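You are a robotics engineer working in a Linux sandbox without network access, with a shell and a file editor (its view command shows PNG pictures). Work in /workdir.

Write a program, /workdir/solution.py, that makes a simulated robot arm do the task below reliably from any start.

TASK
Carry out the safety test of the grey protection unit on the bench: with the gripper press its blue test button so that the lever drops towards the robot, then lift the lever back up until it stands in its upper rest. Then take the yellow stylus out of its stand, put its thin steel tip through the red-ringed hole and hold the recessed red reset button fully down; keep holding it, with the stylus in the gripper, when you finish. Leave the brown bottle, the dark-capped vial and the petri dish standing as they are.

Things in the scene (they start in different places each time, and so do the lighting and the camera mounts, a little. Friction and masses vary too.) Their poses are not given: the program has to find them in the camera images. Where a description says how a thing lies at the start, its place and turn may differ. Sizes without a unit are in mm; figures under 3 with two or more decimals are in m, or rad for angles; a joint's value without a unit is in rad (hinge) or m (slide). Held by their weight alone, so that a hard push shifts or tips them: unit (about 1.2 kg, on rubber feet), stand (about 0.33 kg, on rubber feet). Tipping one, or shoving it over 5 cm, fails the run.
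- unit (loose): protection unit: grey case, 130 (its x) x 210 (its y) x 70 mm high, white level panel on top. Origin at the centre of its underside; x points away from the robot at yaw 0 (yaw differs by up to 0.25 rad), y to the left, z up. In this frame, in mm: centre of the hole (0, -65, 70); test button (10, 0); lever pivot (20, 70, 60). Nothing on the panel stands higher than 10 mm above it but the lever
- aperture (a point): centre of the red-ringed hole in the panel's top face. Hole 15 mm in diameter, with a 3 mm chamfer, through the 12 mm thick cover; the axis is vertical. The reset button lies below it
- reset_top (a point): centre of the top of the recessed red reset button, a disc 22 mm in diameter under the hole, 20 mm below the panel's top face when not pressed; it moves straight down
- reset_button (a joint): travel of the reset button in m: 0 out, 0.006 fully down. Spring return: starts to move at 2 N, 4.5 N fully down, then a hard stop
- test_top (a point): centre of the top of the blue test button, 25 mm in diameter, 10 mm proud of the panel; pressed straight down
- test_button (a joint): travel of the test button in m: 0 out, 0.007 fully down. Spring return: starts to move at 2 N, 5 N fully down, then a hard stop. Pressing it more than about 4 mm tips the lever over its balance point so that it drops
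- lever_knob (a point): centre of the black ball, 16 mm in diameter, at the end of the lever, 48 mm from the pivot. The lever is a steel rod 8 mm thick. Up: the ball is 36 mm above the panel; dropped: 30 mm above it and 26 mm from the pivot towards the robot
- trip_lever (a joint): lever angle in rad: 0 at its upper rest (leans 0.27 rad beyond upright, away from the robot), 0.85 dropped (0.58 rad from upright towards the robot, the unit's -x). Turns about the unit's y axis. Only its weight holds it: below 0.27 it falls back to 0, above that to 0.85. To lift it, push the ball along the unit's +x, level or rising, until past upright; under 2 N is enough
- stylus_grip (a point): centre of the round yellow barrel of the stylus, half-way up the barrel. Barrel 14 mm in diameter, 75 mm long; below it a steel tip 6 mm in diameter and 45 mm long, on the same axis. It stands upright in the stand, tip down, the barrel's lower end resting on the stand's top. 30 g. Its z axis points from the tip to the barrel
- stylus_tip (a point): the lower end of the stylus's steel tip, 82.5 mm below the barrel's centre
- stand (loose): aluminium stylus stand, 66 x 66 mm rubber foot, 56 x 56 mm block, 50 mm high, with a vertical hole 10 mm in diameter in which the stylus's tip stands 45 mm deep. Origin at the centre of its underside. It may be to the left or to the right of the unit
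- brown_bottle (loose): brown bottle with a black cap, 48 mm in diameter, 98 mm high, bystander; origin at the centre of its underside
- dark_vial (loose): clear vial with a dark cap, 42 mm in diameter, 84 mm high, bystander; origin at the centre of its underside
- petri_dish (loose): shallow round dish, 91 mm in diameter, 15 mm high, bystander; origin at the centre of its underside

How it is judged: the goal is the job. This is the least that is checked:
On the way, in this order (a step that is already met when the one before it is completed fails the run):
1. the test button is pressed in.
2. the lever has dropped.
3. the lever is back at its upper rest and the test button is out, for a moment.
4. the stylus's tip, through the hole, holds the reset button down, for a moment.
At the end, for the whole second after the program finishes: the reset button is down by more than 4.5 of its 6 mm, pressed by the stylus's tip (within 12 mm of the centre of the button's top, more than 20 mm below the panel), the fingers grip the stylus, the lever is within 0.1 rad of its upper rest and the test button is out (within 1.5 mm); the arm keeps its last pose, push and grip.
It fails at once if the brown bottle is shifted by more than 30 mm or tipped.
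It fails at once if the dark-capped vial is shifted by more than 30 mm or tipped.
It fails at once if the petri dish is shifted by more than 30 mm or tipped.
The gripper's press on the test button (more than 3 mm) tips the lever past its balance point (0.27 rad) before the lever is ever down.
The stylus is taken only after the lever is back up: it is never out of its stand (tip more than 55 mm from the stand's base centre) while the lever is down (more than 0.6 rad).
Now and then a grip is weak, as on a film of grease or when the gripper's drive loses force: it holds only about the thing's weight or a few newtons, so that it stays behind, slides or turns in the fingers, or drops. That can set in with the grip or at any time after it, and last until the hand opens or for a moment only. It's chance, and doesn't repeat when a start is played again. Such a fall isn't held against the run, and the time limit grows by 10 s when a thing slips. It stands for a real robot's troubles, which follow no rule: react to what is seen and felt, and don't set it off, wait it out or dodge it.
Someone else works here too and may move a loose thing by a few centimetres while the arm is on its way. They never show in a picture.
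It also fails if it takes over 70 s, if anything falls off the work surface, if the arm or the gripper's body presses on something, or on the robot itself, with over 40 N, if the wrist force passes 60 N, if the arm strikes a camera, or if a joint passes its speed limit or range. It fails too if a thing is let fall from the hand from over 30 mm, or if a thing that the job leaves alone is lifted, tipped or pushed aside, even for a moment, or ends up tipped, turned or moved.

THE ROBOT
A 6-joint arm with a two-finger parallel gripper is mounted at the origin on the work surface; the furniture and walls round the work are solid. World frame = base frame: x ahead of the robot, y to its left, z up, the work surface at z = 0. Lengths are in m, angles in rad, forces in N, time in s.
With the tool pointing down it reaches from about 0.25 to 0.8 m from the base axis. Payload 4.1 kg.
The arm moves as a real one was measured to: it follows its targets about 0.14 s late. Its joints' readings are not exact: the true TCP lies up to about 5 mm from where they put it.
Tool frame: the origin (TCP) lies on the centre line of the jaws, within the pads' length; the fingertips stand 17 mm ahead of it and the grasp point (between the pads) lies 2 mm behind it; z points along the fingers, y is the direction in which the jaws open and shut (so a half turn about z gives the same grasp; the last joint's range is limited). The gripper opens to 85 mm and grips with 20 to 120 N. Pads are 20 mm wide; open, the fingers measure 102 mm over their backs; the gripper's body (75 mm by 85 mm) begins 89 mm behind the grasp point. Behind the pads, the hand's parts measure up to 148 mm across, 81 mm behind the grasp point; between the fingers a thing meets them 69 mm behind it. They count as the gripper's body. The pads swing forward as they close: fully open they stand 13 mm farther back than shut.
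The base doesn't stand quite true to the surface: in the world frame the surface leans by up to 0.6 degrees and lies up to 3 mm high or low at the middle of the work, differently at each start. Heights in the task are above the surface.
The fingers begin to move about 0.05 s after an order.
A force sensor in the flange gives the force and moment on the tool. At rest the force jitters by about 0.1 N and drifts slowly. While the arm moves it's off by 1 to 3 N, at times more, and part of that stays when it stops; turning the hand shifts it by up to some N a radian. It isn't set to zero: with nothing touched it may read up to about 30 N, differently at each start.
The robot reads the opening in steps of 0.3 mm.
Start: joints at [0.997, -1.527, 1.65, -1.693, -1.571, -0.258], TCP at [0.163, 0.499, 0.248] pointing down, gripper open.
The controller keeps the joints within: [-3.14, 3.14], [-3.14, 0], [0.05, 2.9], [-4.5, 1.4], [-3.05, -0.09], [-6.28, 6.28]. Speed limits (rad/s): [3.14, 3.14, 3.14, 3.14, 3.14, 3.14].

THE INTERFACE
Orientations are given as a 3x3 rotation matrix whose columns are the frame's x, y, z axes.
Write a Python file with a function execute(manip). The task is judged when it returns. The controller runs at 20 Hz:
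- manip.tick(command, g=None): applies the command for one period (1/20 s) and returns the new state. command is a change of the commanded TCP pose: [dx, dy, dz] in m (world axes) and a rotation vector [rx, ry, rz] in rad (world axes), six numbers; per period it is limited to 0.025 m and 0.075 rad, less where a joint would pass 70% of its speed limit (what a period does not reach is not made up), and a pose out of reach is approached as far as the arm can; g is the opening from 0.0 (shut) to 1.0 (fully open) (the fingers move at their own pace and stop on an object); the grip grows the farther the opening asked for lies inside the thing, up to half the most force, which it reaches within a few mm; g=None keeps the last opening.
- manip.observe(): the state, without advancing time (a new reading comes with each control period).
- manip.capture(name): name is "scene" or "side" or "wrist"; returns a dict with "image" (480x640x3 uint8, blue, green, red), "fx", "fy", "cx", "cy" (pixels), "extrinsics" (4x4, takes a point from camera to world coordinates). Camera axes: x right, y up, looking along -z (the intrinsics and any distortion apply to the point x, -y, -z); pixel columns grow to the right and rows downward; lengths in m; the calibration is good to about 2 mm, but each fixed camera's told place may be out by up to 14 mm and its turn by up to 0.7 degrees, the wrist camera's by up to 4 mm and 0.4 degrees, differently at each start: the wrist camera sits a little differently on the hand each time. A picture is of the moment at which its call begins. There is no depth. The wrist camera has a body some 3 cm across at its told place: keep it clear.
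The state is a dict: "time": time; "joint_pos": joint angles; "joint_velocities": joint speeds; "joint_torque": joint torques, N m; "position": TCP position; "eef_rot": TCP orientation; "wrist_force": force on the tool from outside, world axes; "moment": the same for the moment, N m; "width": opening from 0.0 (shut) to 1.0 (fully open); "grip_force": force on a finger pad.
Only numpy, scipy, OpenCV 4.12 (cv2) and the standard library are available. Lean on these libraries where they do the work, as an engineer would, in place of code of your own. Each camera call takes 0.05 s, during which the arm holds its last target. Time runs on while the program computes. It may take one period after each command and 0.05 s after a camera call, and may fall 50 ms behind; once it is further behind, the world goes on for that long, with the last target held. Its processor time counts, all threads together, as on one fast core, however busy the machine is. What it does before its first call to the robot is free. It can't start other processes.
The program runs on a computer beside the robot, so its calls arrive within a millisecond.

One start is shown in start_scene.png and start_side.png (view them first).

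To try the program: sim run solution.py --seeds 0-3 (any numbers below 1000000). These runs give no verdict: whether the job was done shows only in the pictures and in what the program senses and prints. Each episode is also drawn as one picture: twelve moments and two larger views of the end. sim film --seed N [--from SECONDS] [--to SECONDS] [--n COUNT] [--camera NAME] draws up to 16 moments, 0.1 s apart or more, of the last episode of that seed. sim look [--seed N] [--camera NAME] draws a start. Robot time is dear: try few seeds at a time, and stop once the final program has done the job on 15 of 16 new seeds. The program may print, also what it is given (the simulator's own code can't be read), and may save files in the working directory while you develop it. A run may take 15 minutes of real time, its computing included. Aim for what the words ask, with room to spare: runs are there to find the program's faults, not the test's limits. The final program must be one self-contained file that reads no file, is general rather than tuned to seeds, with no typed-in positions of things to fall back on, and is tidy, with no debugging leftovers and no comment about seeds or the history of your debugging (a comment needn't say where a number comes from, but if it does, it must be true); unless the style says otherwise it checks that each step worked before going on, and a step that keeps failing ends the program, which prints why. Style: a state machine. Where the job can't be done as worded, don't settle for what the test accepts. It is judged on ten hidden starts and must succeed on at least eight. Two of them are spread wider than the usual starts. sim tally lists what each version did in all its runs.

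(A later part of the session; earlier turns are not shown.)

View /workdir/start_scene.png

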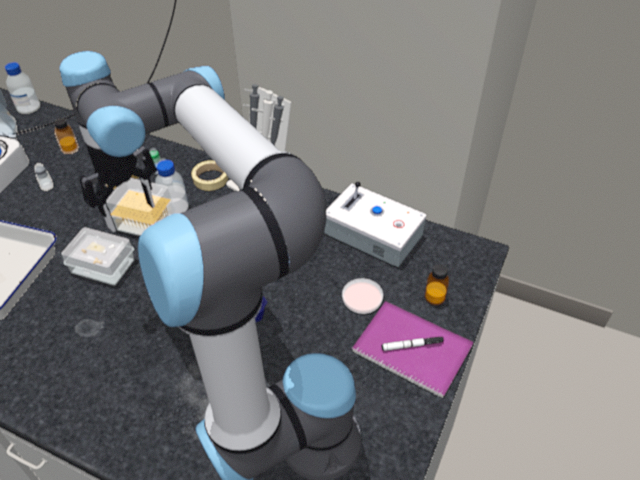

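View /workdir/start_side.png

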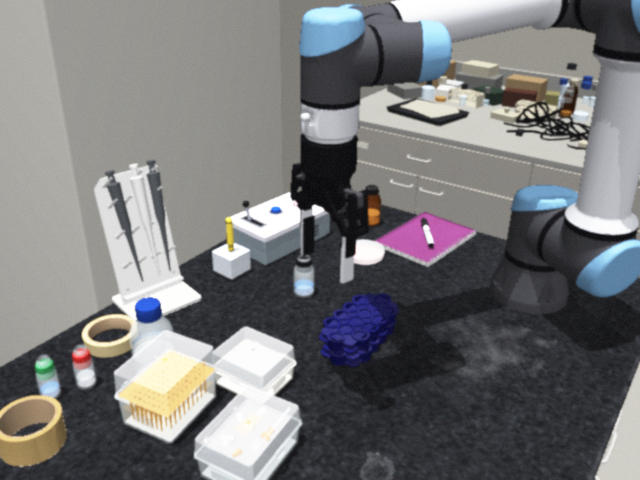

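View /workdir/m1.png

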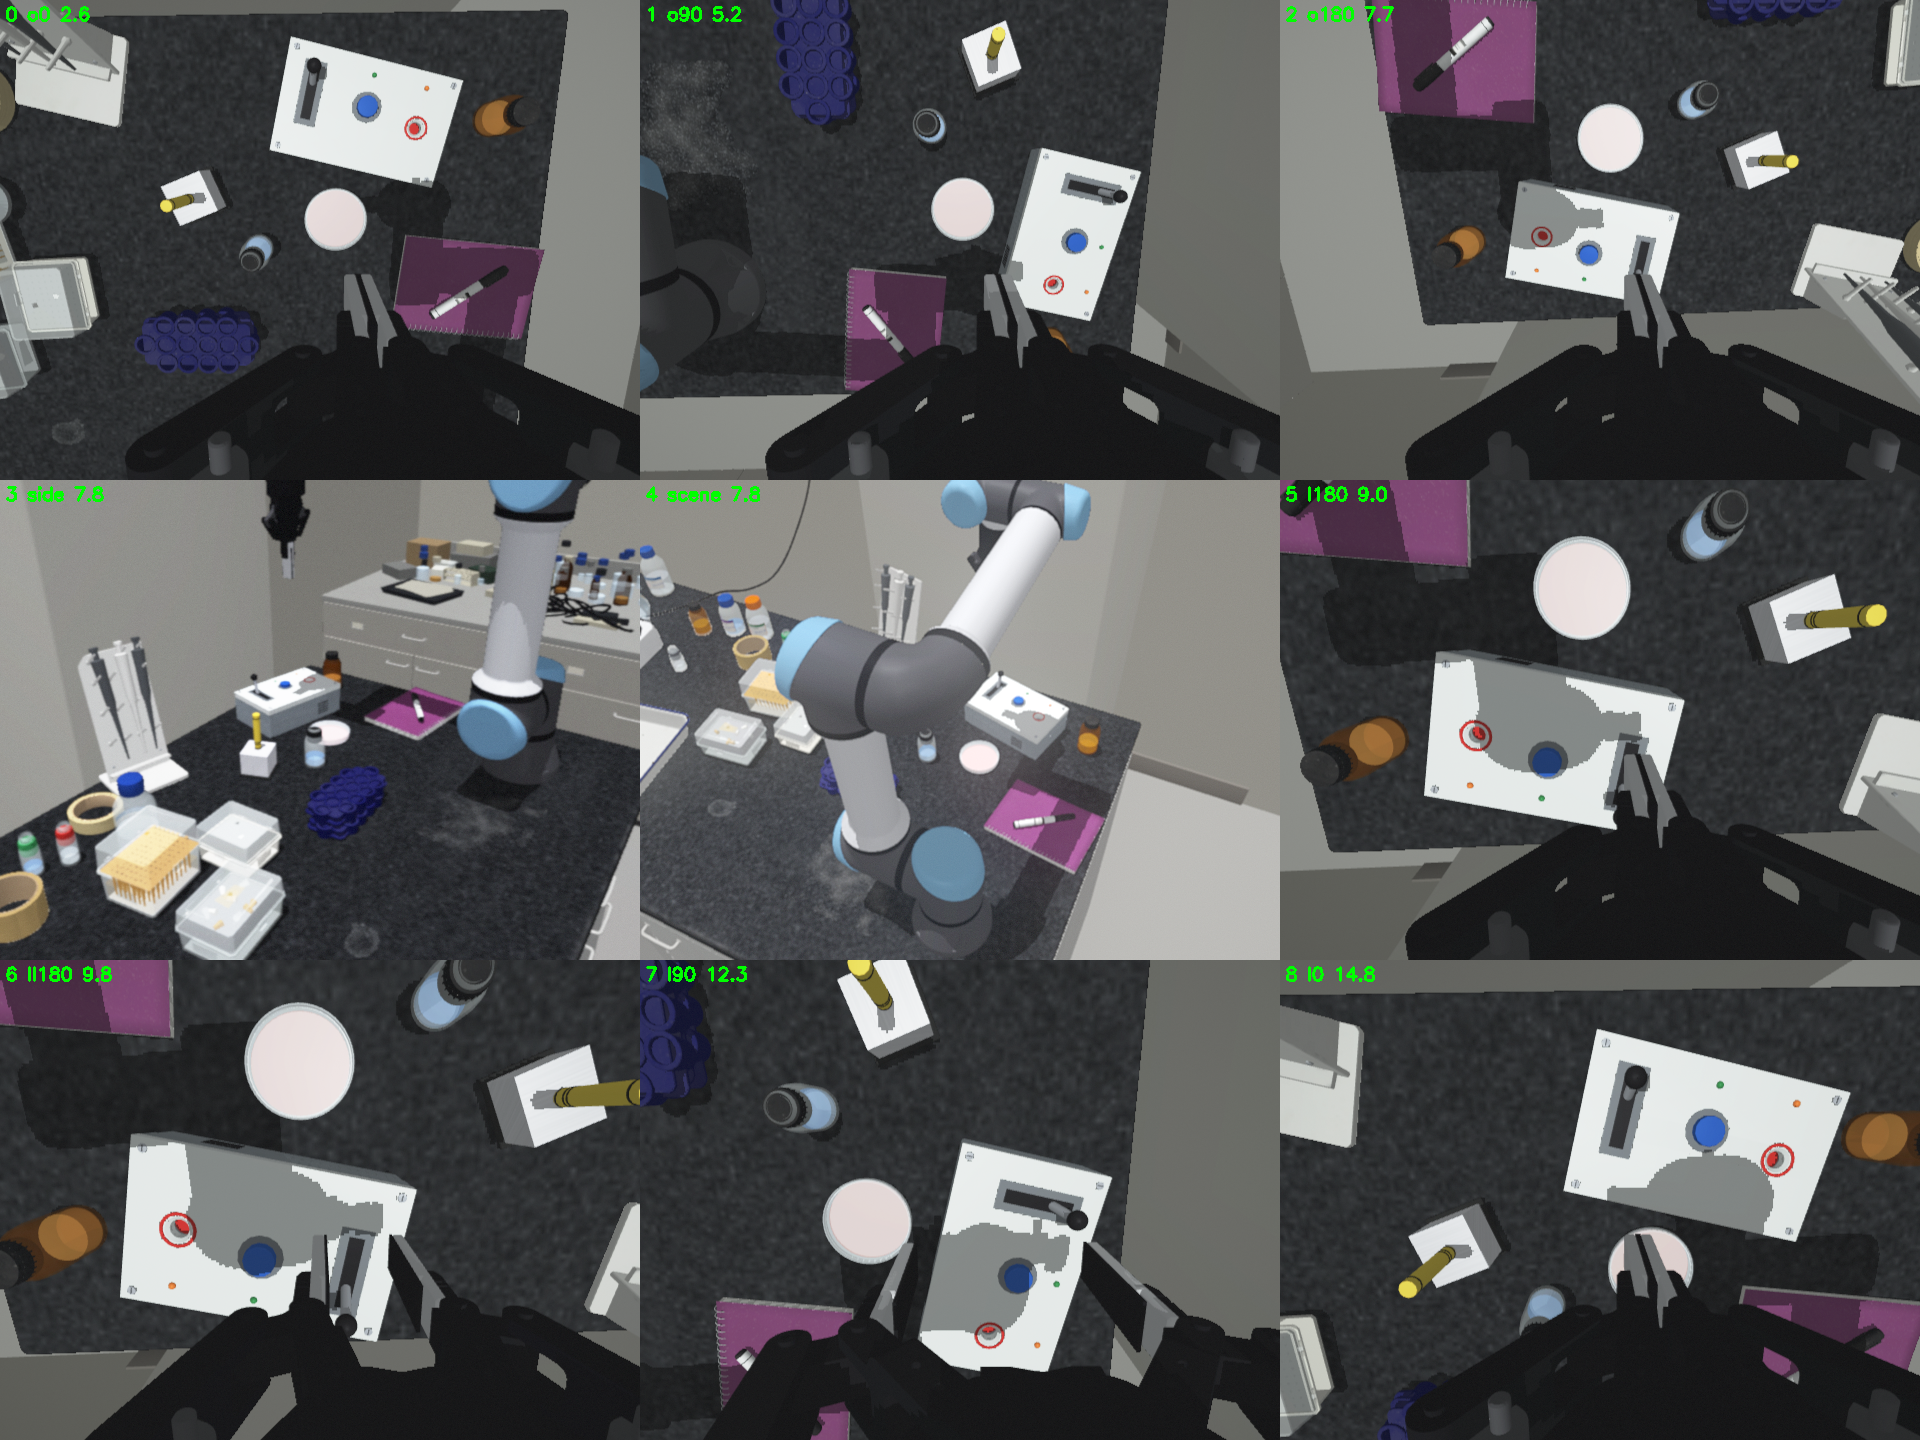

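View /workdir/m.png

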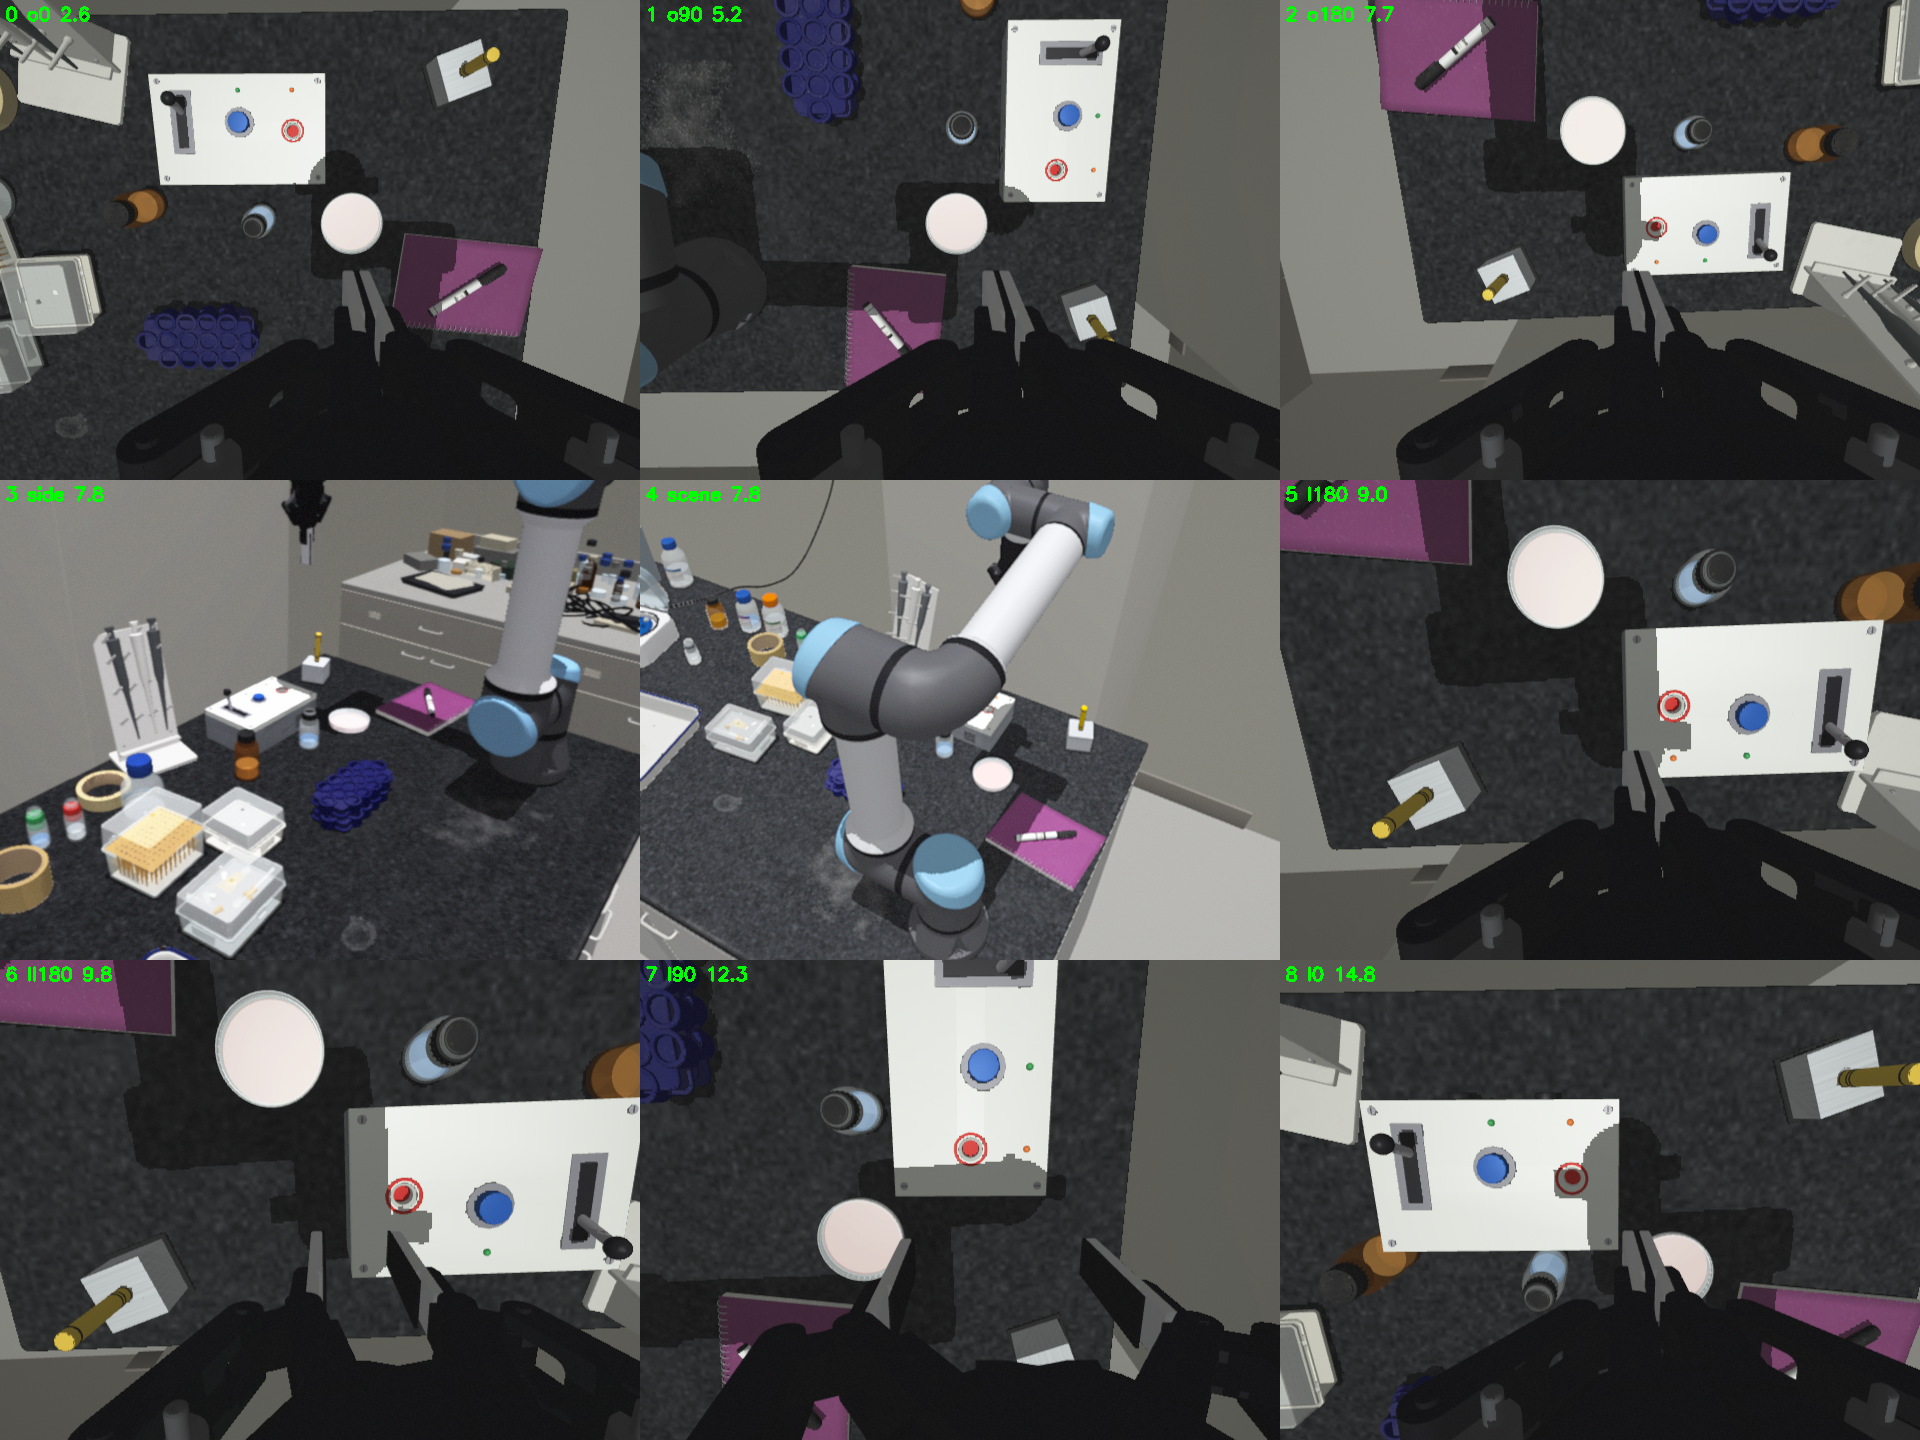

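```bash
cd /workdir; cat >> t.py <<'E'
def tri(a,b):
    r=[]
    for C,(u,v) in ((S,a),(D,b)):
        f,cx,cy,E=C; r.append((E[:2,3],(E[:,:3]@[(u-cx)/f,-(v-cy)/f,-1])[:2]))
    t=np.linalg.solve(np.c_[r[0][1],-r[1][1]],r[1][0]-r[0][0]); return r[0][0]+t[0]*r[0][1]
print('wall',tri((225,50),(45,100)),tri((478,60),(280,100)))
E
python3 t.py | tail -1
python3 -c "
import pickle,cv2,numpy as np
a=pickle.load(open('d/pr_13402.pkl','rb'));b=pickle.load(open('d/pr_13419.pkl','rb'))
z=lambda c,x,y:cv2.resize(c['image'][y:y+160,x:x+213],None,fx=4,fy=4,interpolation=cv2.INTER_NEAREST)
cv2.imwrite('m.png',np.vstack([np.hstack([z(a[7],140,230),z(a[6],430,70)]),np.hstack([z(b[7],350,190),z(b[7],40,250)])]))
print(a[7]['image'][::1,:][[130,300,265],[590,260,190]])
"
```

View /workdir/m.png

```text
wall [0.673 0.541] [ 0.656 -0.073]
Traceback (most recent call last):
  File "<string>", line 5, in <module>
    cv2.imwrite('m.png',np.vstack([np.hstack([z(a[7],140,230),z(a[6],430,70)]),np.hstack([z(b[7],350,190),z(b[7],40,250)])]))
                        ~~~~~~~~~^^^^^^^^^^^^^^^^^^^^^^^^^^^^^^^^^^^^^^^^^^^^^^^^^^^^^^^^^^^^^^^^^^^^^^^^^^^^^^^^^^^^^^^^^^^
ValueError: all the input array dimensions except for the concatenation axis must match exactly, but along dimension 1, the array at index 0 has size 1692 and the array at index 1 has size 1704
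```

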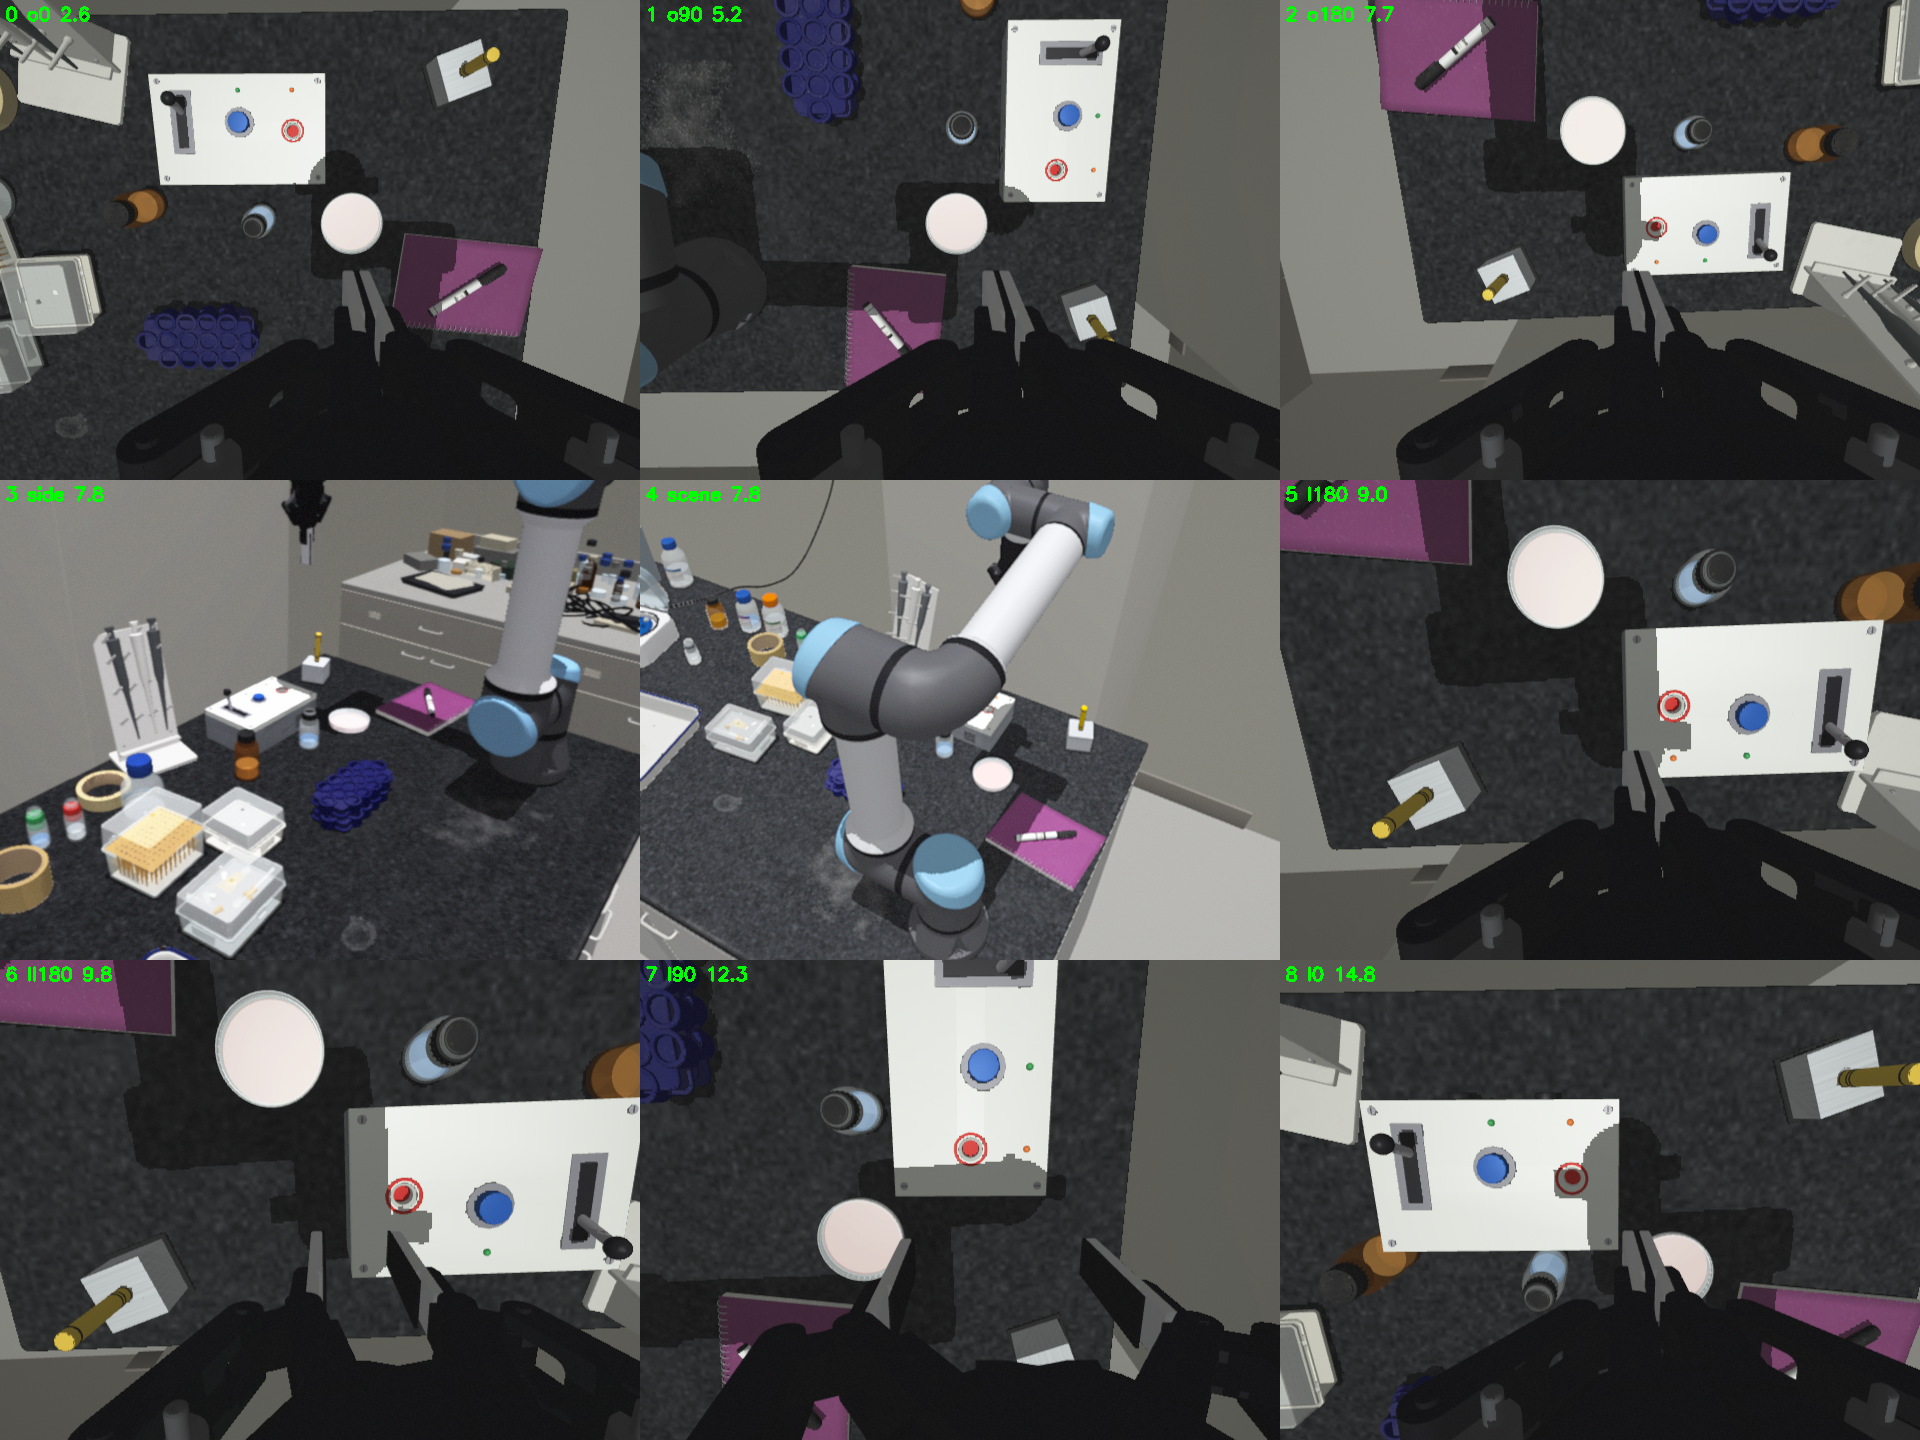

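```bash
cd /workdir; python3 -c "
import pickle,cv2,numpy as np
np.set_printoptions(precision=3,suppress=True)
a=pickle.load(open('d/pr_13402.pkl','rb'));b=pickle.load(open('d/pr_13419.pkl','rb'))
z=lambda c,x,y:cv2.resize(c['image'][y:y+160,x:x+200],None,fx=4,fy=4,interpolation=cv2.INTER_NEAREST)
cv2.imwrite('m.png',np.vstack([np.hstack([z(a[7],140,230),z(a[6],430,70)]),np.hstack([z(b[7],370,190),z(b[7],40,250)])]))
def ray(c,u,v):
    E=c['extrinsics'];d=E[:3,:3]@[(u-c['cx'])/c['fx'],-(v-c['cy'])/c['fy'],-1];return E[:3,3],d
def bp(c,u,v,z):
    o,d=ray(c,u,v);return o+d*(z-o[2])/d[2]
for p in [(122,125),(130,38),(15,100),(118,72)]: print(bp(a[1],*p,.012))
for p in [(567,11),(130,18),(530,300)]: print(bp(a[1],*p,0))
for zz in (.15,.2,.25): print(bp(a[1],65,52,zz),bp(a[3],610,270,zz))
"
```

View /workdir/m.png

```text
[0.512 0.414 0.012]
[0.62  0.389 0.012]
[0.544 0.555 0.012]
[0.579 0.411 0.012]
[ 0.655 -0.185  0.   ]
[0.647 0.392 0.   ]
[ 0.248 -0.191  0.   ]
[0.568 0.387 0.15 ] [0.543 0.421 0.15 ]
[0.555 0.355 0.2  ] [0.526 0.379 0.2  ]
[0.542 0.322 0.25 ] [0.508 0.337 0.25 ]
```

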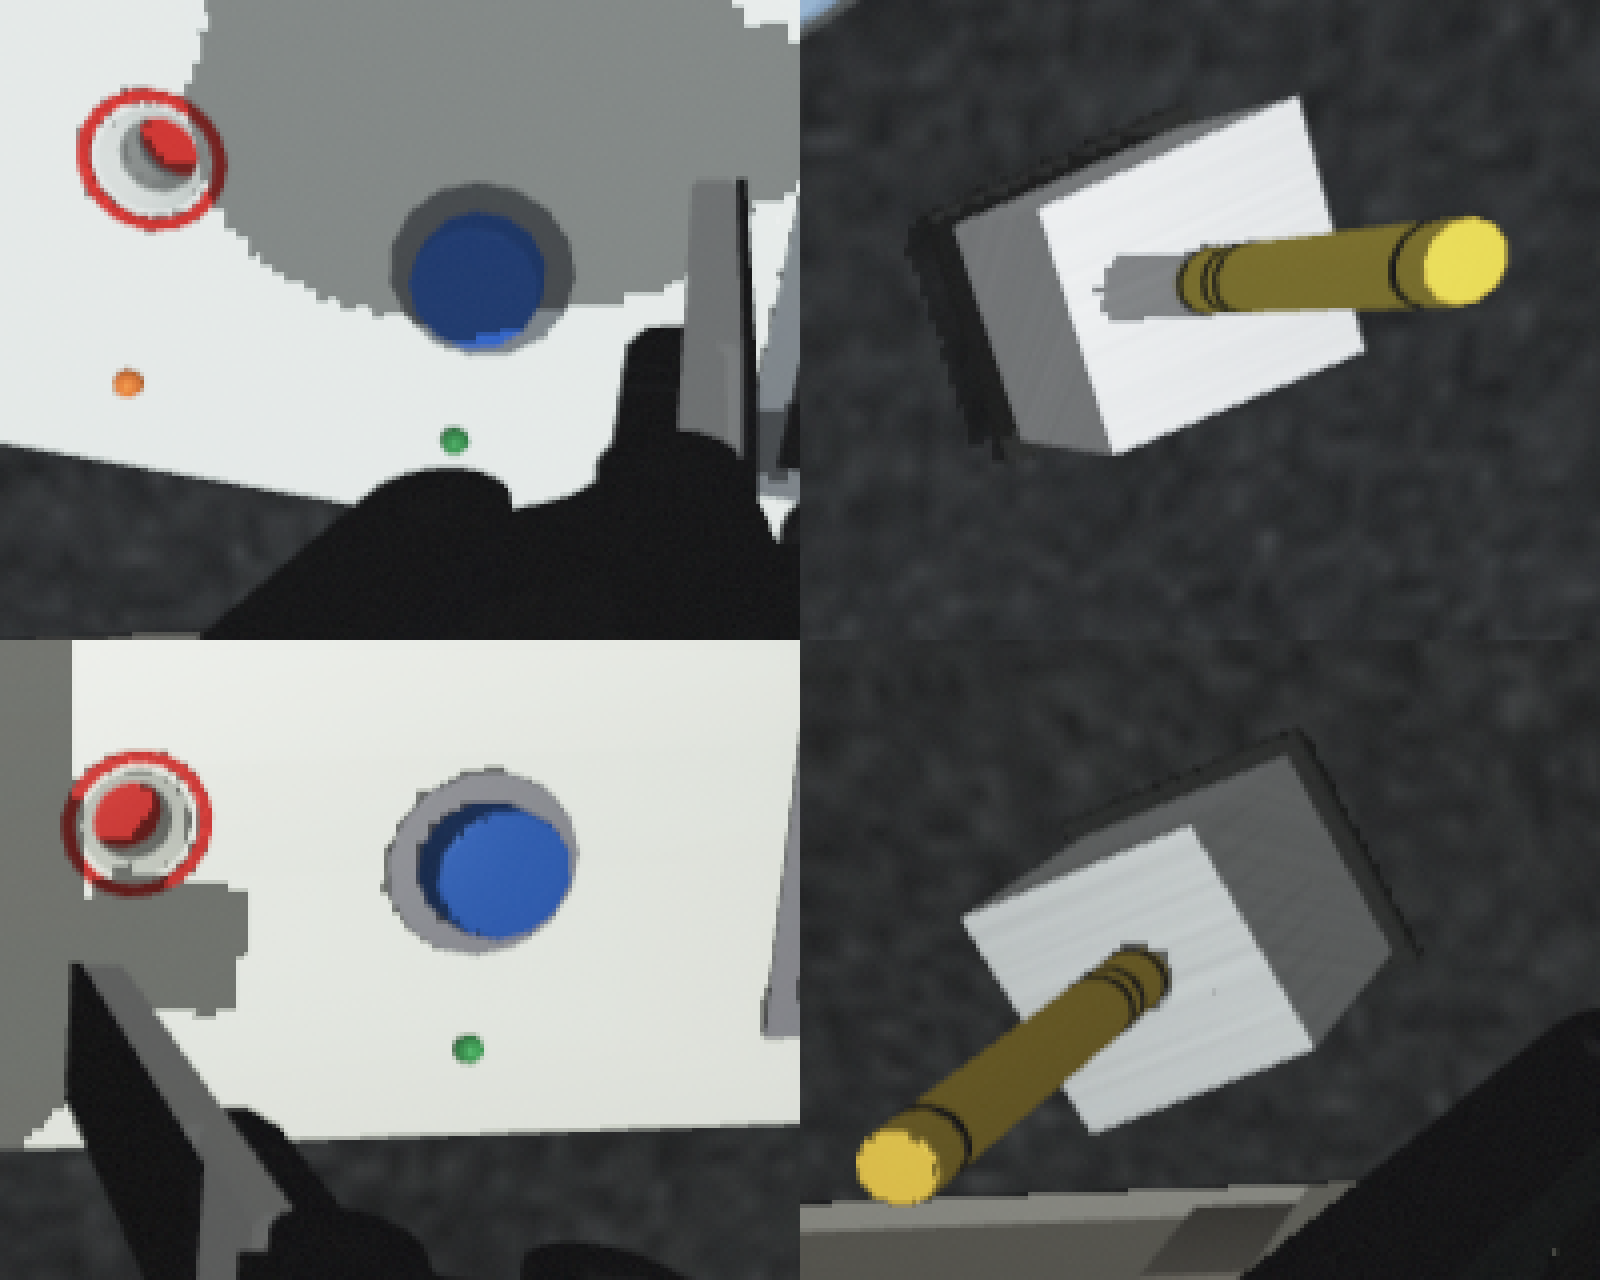

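```bash
cd /workdir; cat > v.py <<'E'
from lib import *
from scipy.optimize import least_squares
HUES={'blue':(100,120),'red':(172,5),'green':(50,85),'orange':(6,19),'yellow':(20,33)}
def blobs(hsv,col):
    lo,hi=HUES[col];h=hsv[...,0]
    m=((h>=lo)&(h<=hi) if lo<hi else (h>=lo)|(h<=hi))&(hsv[...,1]>85)&(hsv[...,2]>40)
    out=[]
    for c in cv2.findContours(m.astype(np.uint8),cv2.RETR_EXTERNAL,cv2.CHAIN_APPROX_NONE)[0]:
        M=cv2.moments(cv2.convexHull(c))
        if M['m00']>3: out.append((np.array([M['m10'],M['m01']])/M['m00'],M['m00']))
    return out
def T(st):
    t=np.eye(4);t[:3,:3]=st['eef_rot'];t[:3,3]=st['position'];return t
def proj(c,E,P):
    q=(P-E[:3,3])@E[:3,:3]; return np.c_[c['cx']+c['fx']*q[:,0]/-q[:,2],c['cy']+c['fy']*q[:,1]/q[:,2]]
def bp(c,uv,z):
    E=c['extrinsics'];d=E[:3,:3]@[(uv[0]-c['cx'])/c['fx'],-(uv[1]-c['cy'])/c['fy'],-1];return E[:3,3]+d*(z-E[2,3])/d[2]
L=np.array([[10,0,76.5],[0,-65,70],[48,0,71],[48,-65,71.]])/1e3
for f,groups in (('d/pr_13402.pkl',[[1,2,3,6,7,8,9]]),('d/pr_13419.pkl',[[1,2,3],[6,7,8,9]])):
    sh=pickle.load(open(f,'rb')); obs=[];x0=[]
    for gi,g in enumerate(groups):
      for i in g:
        c=sh[i];hsv=cv2.cvtColor(c['image'],cv2.COLOR_BGR2HSV);B={k:blobs(hsv,k) for k in HUES}
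        best=min(((abs(np.linalg.norm(bp(c,b,.0765)-bp(c,r,.07))-.066),tuple(b),tuple(r),ar) for b,ab in B['blue'] for r,ar in B['red'] if ab>200 and ar>200))
        b,r=bp(c,best[1],.0765),bp(c,best[2],.07);yaw=np.arctan2(*(b-r)[[1,0]])-np.arctan2(65,10);Ru=Rot.from_euler('z',yaw).as_matrix();o=r-Ru@L[1]
        pr=proj(c,c['extrinsics'],L@Ru.T+o);uv=[best[1],best[2]]+[min((u for u,a in B[k]),key=lambda u:np.linalg.norm(u-pr[j])) for j,k in ((2,'green'),(3,'orange'))]
        depth=-((r-c['extrinsics'][:3,3])@c['extrinsics'][:3,2])
        print(c['tag'],o,yaw,(np.array(uv)-pr)[2:].ravel(),np.sqrt(best[3]/np.pi)*depth/c['fx'],(np.linalg.inv(T(c['st']))@c['extrinsics'])[:3,3]);obs.append((gi,c,np.array(uv)))
      x0+=[*o,yaw]
    def res(x):
        D=np.eye(4);D[:3,3]=x[:3];D[:3,:3]=Rot.from_rotvec(x[3:6]).as_matrix();l=L.copy();l[2:]+=x[6:12].reshape(2,3);l[0,2]+=x[12];r=[]
        for gi,c,uv in obs:
            u=x[16+4*gi:20+4*gi];P=l@(Rot.from_rotvec([x[13],x[14],0])*Rot.from_euler('z',u[3])).as_matrix().T+u[:3]
            p=proj(c,c['extrinsics']@D,P);q=(p-[c['cx'],c['cy']])/c['fx'];p=p+q*(q**2).sum(1)[:,None]*x[15]*c['fx']
            r.append((p-uv).ravel())
        return np.r_[np.concatenate(r),x[:3]/.003*.3,x[3:6]/.005*.3,x[13:15]/.01*.3]
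    s=least_squares(res,np.r_[np.zeros(16),x0],x_scale=.001,loss='soft_l1',f_scale=.5);x=s.x
    print('cam',x[:3]*1e3,np.degrees(x[3:6]),'leds',L[2:]*1e3+x[6:12].reshape(2,3)*1e3,'btn',x[12]*1e3,'tilt',np.degrees(x[13:15]),'k1',x[15],x[16:]);print(s.fun[:-8].reshape(-1,8).round(2))
E
python3 v.py
```

```text
o0 [0.5182 0.087  0.    ] -0.2277769023909424 [-0.0373  1.1746 -0.7294  1.2132] 0.013944804942809438 [ 0.0697 -0.0184 -0.171 ]
o90 [0.5202 0.083  0.    ] -0.2185731828432269 [-0.6476 -0.0819 -1.0205 -0.5451] 0.013012993579237865 [ 0.0697 -0.0184 -0.171 ]
o180 [0.5243 0.0843 0.    ] -0.2232976719668458 [ 0.415  -0.4617  0.4753 -0.7483] 0.013307439467022734 [ 0.0697 -0.0184 -0.171 ]
l180 [0.5242 0.0843 0.    ] -0.21862201431354866 [ 0.49   -0.5622  0.2348 -1.0936] 0.01359017797850288 [ 0.0697 -0.0184 -0.171 ]
ll180 [0.5242 0.0844 0.    ] -0.21663928180223424 [ 0.3297 -0.7438  0.1708 -1.5792] 0.013644225817574752 [ 0.0697 -0.0184 -0.171 ]
l90 [ 0.5214  0.0811 -0.    ] -0.21830471007749752 [-0.5969 -0.376  -1.2704 -0.9373] 0.012875185669546835 [ 0.0697 -0.0184 -0.1709]
l0 [0.5185 0.0847 0.    ] -0.22258048456024637 [-0.4697  1.4107 -1.2937  1.4257] 0.013820037719592188 [ 0.0697 -0.0184 -0.1709]
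cam [-0.8631  2.12    0.4753] [ 0.1388 -0.1147 -0.8398] leds [[ 46.7273  -0.0371  71.1332]
 [ 46.5837 -64.6841  70.4752]] btn -0.438448455341806 tilt [ 0.1197 -0.0488] k1 0.002093049336088914 [ 0.5204  0.0848  0.0015 -0.2363]
[[ 0.04  0.22  0.26  0.   -0.23  0.02  0.09 -0.08]
 [ 0.1   0.13  0.06  0.07  0.03  0.02  0.04  0.14]
 [ 0.07 -0.12 -0.12 -0.01 -0.17 -0.24 -0.15 -0.13]
 [ 0.08  0.   -0.   -0.05 -0.1  -0.03  0.16 -0.15]
 [ 0.16  0.1  -0.05 -0.12  0.01  0.24  0.1   0.14]
 [ 0.02  0.12 -0.03 -0.05 -0.17 -0.08 -0.01  0.1 ]
 [-0.17 -0.13 -0.02 -0.07  0.01 -0.1  -0.05  0.03]]
o0 [0.5004 0.2399 0.    ] 0.005937395989655814 [0.5935 1.1547 0.1313 1.4138] 0.013880613231133505 [ 0.0697 -0.0184 -0.171 ]
o90 [0.4997 0.238  0.    ] 0.008862963386015554 [-0.9837  0.618  -1.3197  0.172 ] 0.013652247465287303 [ 0.0697 -0.0184 -0.171 ]
o180 [ 0.5019  0.2367 -0.    ] 0.006478449533377839 [-0.0723 -0.6933  0.2567 -0.9802] 0.013386174435051995 [ 0.0697 -0.0184 -0.171 ]
l180 [0.4887 0.2579 0.    ] 0.01198477242526641 [-0.7052 -1.1628 -0.413  -1.6684] 0.013733923863949806 [ 0.0697 -0.0184 -0.171 ]
ll180 [0.4887 0.258  0.    ] 0.007262799708050327 [  -0.5119   -1.5244  212.0947 -183.8816] 0.013654673585146236 [ 0.0697 -0.0184 -0.171 ]
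l90 [ 0.4882  0.2581 -0.    ] 0.0046014417738353686 [-1.7161  0.5385 -1.7487 -0.1539] 0.013696771798152083 [ 0.0697 -0.0184 -0.171 ]
l0 [0.4883 0.2594 0.    ] 0.0031028352854096664 [0.5971 1.9224 0.1979 1.6661] 0.013677085710958761 [ 0.0697 -0.0184 -0.171 ]
cam [-0.4558  0.1654  0.0406] [ 0.1122 -0.1529 -0.4021] leds [[ 46.7899  -0.2426  71.6432]
 [ 46.6885 -64.8946  70.7853]] btn -0.5324614953871296 tilt [-0.0731  0.0113] k1 0.00010398097750848165 [ 0.5023  0.2381 -0.0017 -0.0015  0.4893  0.2587 -0.0016 -0.0005]
[[   0.07   -0.02    0.05    0.04   -0.17   -0.07   -0.06   -0.01]
 [   0.01    0.22   -0.02    0.04    0.03    0.05   -0.04   -0.06]
 [   0.03    0.      0.22    0.07   -0.04   -0.07   -0.04   -0.06]
 [  -0.09    0.05    0.05   -0.21   -0.03   -0.02    0.23   -0.27]
 [   0.15   -0.07    0.14    0.05    0.03    0.05 -211.92  181.9 ]
 [  -0.04    0.06    0.08   -0.13   -0.08   -0.01   -0.11   -0.2 ]
 [   0.     -0.03    0.27   -0.09    0.07   -0.02   -0.11    0.14]]
```

```bash
cd /workdir; cat > base.py <<'E'
import cv2
import numpy as np
from scipy.optimize import least_squares
from scipy.spatial.transform import Rotation

UP = np.array([0.0, 0.0, 1.0])
PANEL_Z = 0.070
HOLE = np.array([0.0, -0.065, PANEL_Z])
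TEST_TOP = np.array([0.010, 0.0, 0.080])
PIVOT = np.array([0.020, 0.070, 0.060])
LANDMARKS = {"blue": (0.010, 0.0, 0.076), "red": HOLE, "green": (0.0468, 0.0, 0.071), "orange": (0.0468, -0.065, 0.071)}
LANDMARK_RADII = {"blue": 0.013, "red": 0.014, "green": 0.003, "orange": 0.003}
HUES = {"blue": (100, 120), "red": (172, 5), "green": (50, 85), "orange": (6, 19), "yellow": (20, 33)}
MARKS = np.array(list(LANDMARKS.values()))

def unit_vector(v): return v / np.linalg.norm(v)
def rotation(rotvec): return Rotation.from_rotvec(rotvec).as_matrix()
def pointing_down(yaw): return rotation(yaw * UP) @ np.diag([1.0, -1.0, -1.0])
def on_unit(unit, points): return np.asarray(points) @ rotation(unit[3] * UP).T + unit[:3]

class View:
    def __init__(self, shot, mount):
        self.image = shot["image"]
        self.hsv = cv2.cvtColor(self.image, cv2.COLOR_BGR2HSV)
        self.focal = np.array([shot["fx"], -shot["fy"]])
        self.centre = np.array([shot["cx"], shot["cy"]])
        self.told = np.array(shot["extrinsics"])
        self.remount(mount)
    def remount(self, mount):
        self.rot = self.told[:3, :3] @ rotation(mount[3:])
        self.pos = self.told[:3, 3] + self.told[:3, :3] @ mount[:3]
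    def project(self, points):
        local = (points - self.pos) @ self.rot
        return self.centre + self.focal * local[..., :2] / -local[..., 2:]
    def scale(self, point):
        return self.focal[0] / ((self.pos - point) @ self.rot[:, 2])
    def at_height(self, pixels, z):
        flat = (pixels - self.centre) / self.focal
        rays = flat @ self.rot[:, :2].T - self.rot[:, 2]
        return self.pos + rays * (z - self.pos[2]) / rays[..., 2:]
    def mask(self, colour):
        low, high = HUES[colour]
        band = lambda a, b: cv2.inRange(self.hsv, (a, 86, 40), (b, 255, 255))
        return band(low, high) if low < high else band(low, 180) | band(0, high)
    def discs(self, colour, z):
        found = []
        for contour in cv2.findContours(self.mask(colour), cv2.RETR_EXTERNAL, cv2.CHAIN_APPROX_SIMPLE)[0]:
            m = cv2.moments(cv2.convexHull(contour))
            if m["m00"] < 3: continue
            pixel = np.array([m["m10"], m["m01"]]) / m["m00"]
            point = self.at_height(pixel, z)
            radius = (np.sqrt(m["m00"] / np.pi) + 0.5) / self.scale(point)
            if abs(radius - LANDMARK_RADII[colour]) < 0.0022: found.append((pixel, point))
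        return found

def find_landmarks(view, ground):
    discs = [view.discs(c, p[2] + ground) for c, p in LANDMARKS.items()]
    best, best_count = None, 2
    for i, j in ((0, 1), (0, 3), (1, 2)):
        span = (MARKS[j] - MARKS[i])[:2]
        for _, a in discs[i]:
            for _, b in discs[j]:
                seen = (b - a)[:2]
                if abs(np.linalg.norm(seen) - np.linalg.norm(span)) > 0.005: continue
                yaw = np.angle(complex(*seen) / complex(*span))
                unit = np.r_[a - rotation(yaw * UP) @ MARKS[i], yaw]
                pixels = np.full((4, 2), np.nan)
                for k, expected in enumerate(on_unit(unit, MARKS)):
                    for pixel, point in discs[k]:
                        if np.linalg.norm(point - expected) < 0.005: pixels[k] = pixel
                count = np.isfinite(pixels[:, 0]).sum()
                if count > best_count: best, best_count = (unit, pixels), count
    return best

def landmark_errors(view, pixels, unit):
    return np.nan_to_num(view.project(on_unit(unit, MARKS)) - pixels).ravel()

def fit_mount(sightings):
    def errors(x):
        out = [0.2 * x[:3] / 0.003, 0.2 * x[3:6] / 0.005]
        for view, pixels in sightings:
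            view.remount(x[:6]); out.append(landmark_errors(view, pixels, x[6:]))
        return np.concatenate(out)
    fit = least_squares(errors, np.r_[np.zeros(6), find_landmarks(sightings[-1][0],0)[0]], method="lm")
    return fit.x[:6], fit.x[6:], np.abs(fit.fun[6:]).max()
E
cat > rec.py <<'E'

_execute = execute
def execute(m):
    import pickle, time, traceback
    log = {'shots': [], 'ticks': []}
    class M:
        def tick(s, c, g=None):
            st = m.tick(c, g); log['ticks'].append((np.array(c), g, st)); return st
        def observe(s): return m.observe()
        def capture(s, n):
            st = m.observe(); c = m.capture(n); log['shots'].append(dict(c, st=st, tag=n)); return c
    try: _execute(M())
    except Exception: traceback.print_exc(file=__import__('sys').stdout)
    k = int(time.time()*10) % 1000000
    pickle.dump(log['shots'], open(f'/workdir/d/s_{k}.pkl', 'wb')); pickle.dump(log['ticks'], open(f'/workdir/d/t_{k}.pkl', 'wb')); print('log', k)
E
cat lib.py base.py > probe.py; cat >> probe.py <<'E'
def execute(m):
    a=Arm(m); mount=np.zeros(6); look=lambda:View(m.capture('wrist'),mount)
    a.move([.45,.12,.36],down(np.pi/2),g=.5,v=.45); v0=look(); u,p0=find_landmarks(v0,0)
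    P=np.r_[u[0]-.02,u[1]-.05,.19]
    a.move(P); v1=look(); u,p1=find_landmarks(v1,0)
    a.move(P,down(np.pi+u[3]),w=1.4); v2=look(); u,p2=find_landmarks(v2,0)
    mount,u,e=fit_mount([(v0,p0),(v1,p1),(v2,p2)]); print(mount,u,e)
    def loc():
        v=look(); u,p=find_landmarks(v,0); f=least_squares(lambda x:landmark_errors(v,p,x),u); print('unit',f.x,np.abs(f.fun).max(),np.isfinite(p[:,0])); return f.x
    u=loc()
    b=on_unit(u,TEST_TOP)
    a.move(b+[0,0,.05],g=0); look()
    a.move(b+[0,0,.024]); f0=a.st['wrist_force']; look()
    for i in range(90):
        a.step(a.p-[0,0,.0003],a.R); f=a.st['wrist_force']-f0
        print(f"{(a.p[2]-b[2]-.017)*1e3:.1f} {(a.st['position'][2]-b[2]-.017)*1e3:.2f} {f[2]:.1f}",end=' | ')
        if f[2]>10: break
    for i in range(8): a.step(a.p,a.R); print('hold',a.st['position'][2]-b[2]-.017,a.st['wrist_force']-f0)
    look()
    a.move(on_unit(u,[0,0,.16])); u=loc()
    a.move(on_unit(u,[-.036,.07,.14]),settle=0); a.move(on_unit(u,[-.036,.07,.107])); look();f0=a.st['wrist_force']
    a.move(on_unit(u,[.009,.07,.107]),v=.05); look(); print(a.st['wrist_force']-f0)
    a.move(on_unit(u,[-.005,.07,.15]),settle=0);a.move(on_unit(u,[0,0,.16])); u=loc()
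    a.move([.48,.12,.36],down(np.pi),g=.5); v=look()
    def top(v):
        k=cv2.morphologyEx(v.mask('yellow'),cv2.MORPH_CLOSE,np.ones((5,5)));c=max(cv2.findContours(k,0,1)[0],key=cv2.contourArea)[:,0]
        t=np.linspace(0,6.283,24,endpoint=False);D=np.c_[np.cos(t),np.sin(t)];rim=np.r_[np.c_[D*.007,0*t+.0375],np.c_[D*.007,0*t-.0375]]
        f=least_squares(lambda x:(v.project(rim+x)@D.T).max(0)-(c@D.T).max(0)-.4,v.at_height(c.mean(0),.0875),x_scale=.001);print('sty',f.x,np.abs(f.fun).max());return f.x
    s=top(v); s[2]=.0875
    a.move(s+[0.0,0,.14]); s=top(look())
    a.move(s+[0.0,0,.07]); s=top(look()); s[2]=.0875+u[2]
    a.move(s+[0,0,-.008],v=.1); look(); f0=a.st['wrist_force']
    for i in range(14): a.step(a.p,a.R,0); print(a.st['width']*85,a.st['grip_force'],a.st['wrist_force']-f0)
    look()
    a.move(s+[0,0,.085],v=.15); look();m.capture('side');m.capture('scene');print(a.st['wrist_force']-f0)
    h=on_unit(u,HOLE)
    a.move(h+[0,0,.1],v=.25); look();m.capture('side');m.capture('scene')
    a.move(h+[0,0,.08]); look(); f0=a.st['wrist_force']
    a.move(h+[0,0,.06],v=.03); look()
    for i in range(90):
        a.step(a.p-[0,0,.0003],a.R); f=a.st['wrist_force']-f0
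        print(f"{(a.p[2]-h[2]-.0745)*1e3:.1f} {(a.st['position'][2]-h[2]-.0745)*1e3:.2f} {f[2]:.1f}",end=' | ')
        if f[2]>8: break
    for i in range(8): a.step(a.p,a.R); print('hold',a.st['position'][2]-h[2]-.0745,a.st['wrist_force']-f0)
    look()
E
cat rec.py >> probe.py; sim run probe.py --seeds 0
```

```text
seed 0: ran (32.35 s)
  peaks (forces smoothed over 0.04 s; joint_speed as a share of its limit): {'wrist_N': 22.69, 'joint_speed': 0.42}
  printed:
    [-0.0012  0.004   0.001  -0.0046 -0.002  -0.0034] [ 0.5201  0.0844  0.0012 -0.2246] 0.3303385867529869
    unit [ 0.5198  0.0844  0.0015 -0.22  ] 0.15612095862258002 [ True  True False  True]
    6.7 7.03 0.1 | 6.4 6.96 0.4 | 6.1 6.78 0.4 | 5.8 6.55 0.1 | 5.5 6.28 0.2 | 5.2 5.97 0.2 | 4.9 5.67 -0.1 | 4.6 5.38 0.0 | 4.3 5.08 -0.1 | 4.0 4.79 -0.0 | 3.7 4.47 0.0 | 3.4 4.19 0.1 | 3.1 3.86 0.2 | 2.8 3.56 0.1 | 2.5 3.30 0.2 | 2.2 2.99 -0.1 | 1.9 2.68 0.3 | 1.6 2.40 0.2 | 1.3 2.07 0.2 | 1.0 1.79 0.4 | 0.7 1.47 0.2 | 0.4 1.17 0.7 | 0.1 0.89 0.5 | -0.2 0.58 0.5 | -0.5 0.27 0.2 | -0.8 -0.02 0.1 | -1.1 -0.31 0.1 | -1.4 -0.62 -0.1 | -1.7 -0.92 0.2 | -2.0 -1.15 2.0 | -2.3 -1.43 2.0 | -2.6 -1.70 3.0 | -2.9 -1.99 3.3 | -3.2 -2.28 3.4 | -3.5 -2.56 3.6 | -3.8 -2.85 3.4 | -4.1 -3.14 3.4 | -4.4 -3.44 3.6 | -4.7 -3.74 3.5 | -5.0 -4.03 3.8 | -5.3 -4.35 3.7 | -5.6 -4.65 3.7 | -5.9 -4.94 3.9 | -6.2 -5.22 3.9 | -6.5 -5.53 3.7 | -6.8 -5.83 3.8 | -7.1 -6.13 4.5 | -7.4 -6.39 4.4 | -7.7 -6.69 4.4 | -8.0 -6.98 4.5 | -8.3 -7.32 4.6 | -8.6 -7.60 5.1 | -8.9 -7.89 4.9 | -9.2 -8.16 9.1 | -9.5 -8.26 13.4 | hold -0.008350755494725234 [-7.9279  0.2778 17.2102]
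    hold -0.00843152197489562 [-8.987   0.213  19.5613]
    hold -0.00843705628702325 [-9.3955  0.3609 20.1996]
    hold -0.008430506077497749 [-9.6642  0.2212 20.6035]
    hold -0.008461296622087014 [-9.8852  0.2733 20.8524]
    hold -0.008434650049808312 [-9.7529  0.1863 20.8453]
    hold -0.008442523502894914 [-9.7334  0.2175 20.7228]
    hold -0.008427950553884511 [-9.8112  0.3012 20.762 ]
    unit [ 0.52    0.0837 -0.0006 -0.2104] 0.4092907990327035 [ True  True False  True]
    [-0.1146  0.0812 -0.2428]
    unit [ 0.5201  0.0835 -0.0012 -0.2098] 0.47932191165421045 [ True  True False  True]
    sty [0.4206 0.3179 0.0816] 0.7779739909893714
    sty [0.4239 0.3134 0.0801] 0.8495452356840246
    sty [0.4226 0.3133 0.0861] 0.6148396543516469
    42.60351288056206 0.0 [ 0.1184  0.2141 -0.0688]
    36.71522248243559 0.0 [-0.0304  0.0281 -0.1718]
    29.095081967213112 0.0 [ 0.0814  0.0621 -0.1621]
    21.821311475409836 0.0 [-0.0234  0.177  -0.0516]
    14.201170960187351 0.18992889672517776 [ 0.1358  0.0337 -0.1105]
    11.083840749414518 58.38320574257523 [-0.2681  0.1265  1.6207]
    11.083840749414518 58.389963009394705 [-0.2759  0.0159  1.2388]
    11.083840749414518 58.39306871406734 [-0.2547  0.2198  1.3099]
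    11.083840749414518 58.39558342471719 [-0.2992 -0.0465  1.2455]
    11.083840749414518 58.39539987500757 [-0.2194  0.1908  1.3696]
    11.083840749414518 58.396145487204194 [-0.1202  0.0116  1.3691]
    11.083840749414518 58.397449320182204 [-0.3456  0.0698  1.2404]
    11.083840749414518 58.397835083305836 [-0.5189  0.2246  1.3289]
    11.083840749414518 58.397764367982745 [-0.1357 -0.0687  1.4376]
    [-0.1695  0.1657 -0.649 ]
    -14.8 -14.50 0.4 | -15.1 -14.58 0.5 | -15.4 -14.76 -0.1 | -15.7 -15.00 -0.0 | -16.0 -15.27 -0.1 | -16.3 -15.56 0.3 | -16.6 -15.86 0.2 | -16.9 -16.15 0.5 | -17.2 -16.44 0.3 | -17.5 -16.73 0.2 | -17.8 -17.05 0.0 | -18.1 -17.35 -0.1 | -18.4 -17.64 0.3 | -18.7 -17.93 0.5 | -19.0 -18.25 0.3 | -19.3 -18.53 0.4 | -19.6 -18.82 0.1 | -19.9 -19.14 0.4 | -20.2 -19.43 0.4 | -20.5 -19.74 0.6 | -20.8 -20.05 0.4 | -21.1 -20.35 0.5 | -21.4 -20.64 0.3 | -21.7 -20.96 0.4 | -22.0 -21.24 0.2 | -22.3 -21.53 0.3 | -22.6 -21.83 0.8 | -22.9 -22.14 0.3 | -23.2 -22.45 0.7 | -23.5 -22.68 2.2 | -23.8 -22.96 2.0 | -24.1 -23.22 2.0 | -24.4 -23.49 1.9 | -24.7 -23.79 2.0 | -25.0 -24.10 2.7 | -25.3 -24.41 2.9 | -25.6 -24.69 2.7 | -25.9 -24.99 2.7 | -26.2 -25.29 2.9 | -26.5 -25.57 3.1 | -26.8 -25.86 3.4 | -27.1 -26.15 3.9 | -27.4 -26.45 4.0 | -27.7 -26.74 3.9 | -28.0 -27.05 3.8 | -28.3 -27.32 4.0 | -28.6 -27.59 3.8 | -28.9 -27.92 4.3 | -29.2 -28.19 4.3 | -29.5 -28.52 4.5 | -29.8 -28.76 7.1 | -30.1 -28.90 10.0 | hold -0.029039488130320756 [-2.3516  1.0157 12.3662]
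    hold -0.029137519728262687 [-2.9013  1.2068 13.9038]
    hold -0.02918941142352878 [-3.2039  1.2574 14.5728]
    hold -0.029207226887318055 [-3.1941  1.148  14.5964]
    hold -0.029230846182270967 [-2.9962  1.2603 14.9025]
    hold -0.029214211645767207 [-3.1761  1.1638 15.004 ]
    hold -0.029211373363047424 [-3.2945  1.1509 15.1358]
    hold -0.029230196073678008 [-3.291   1.0538 15.1174]
    log 136566
seed 0 drawn, picture: /workdir/pics/film_4_0.png
1 run
```

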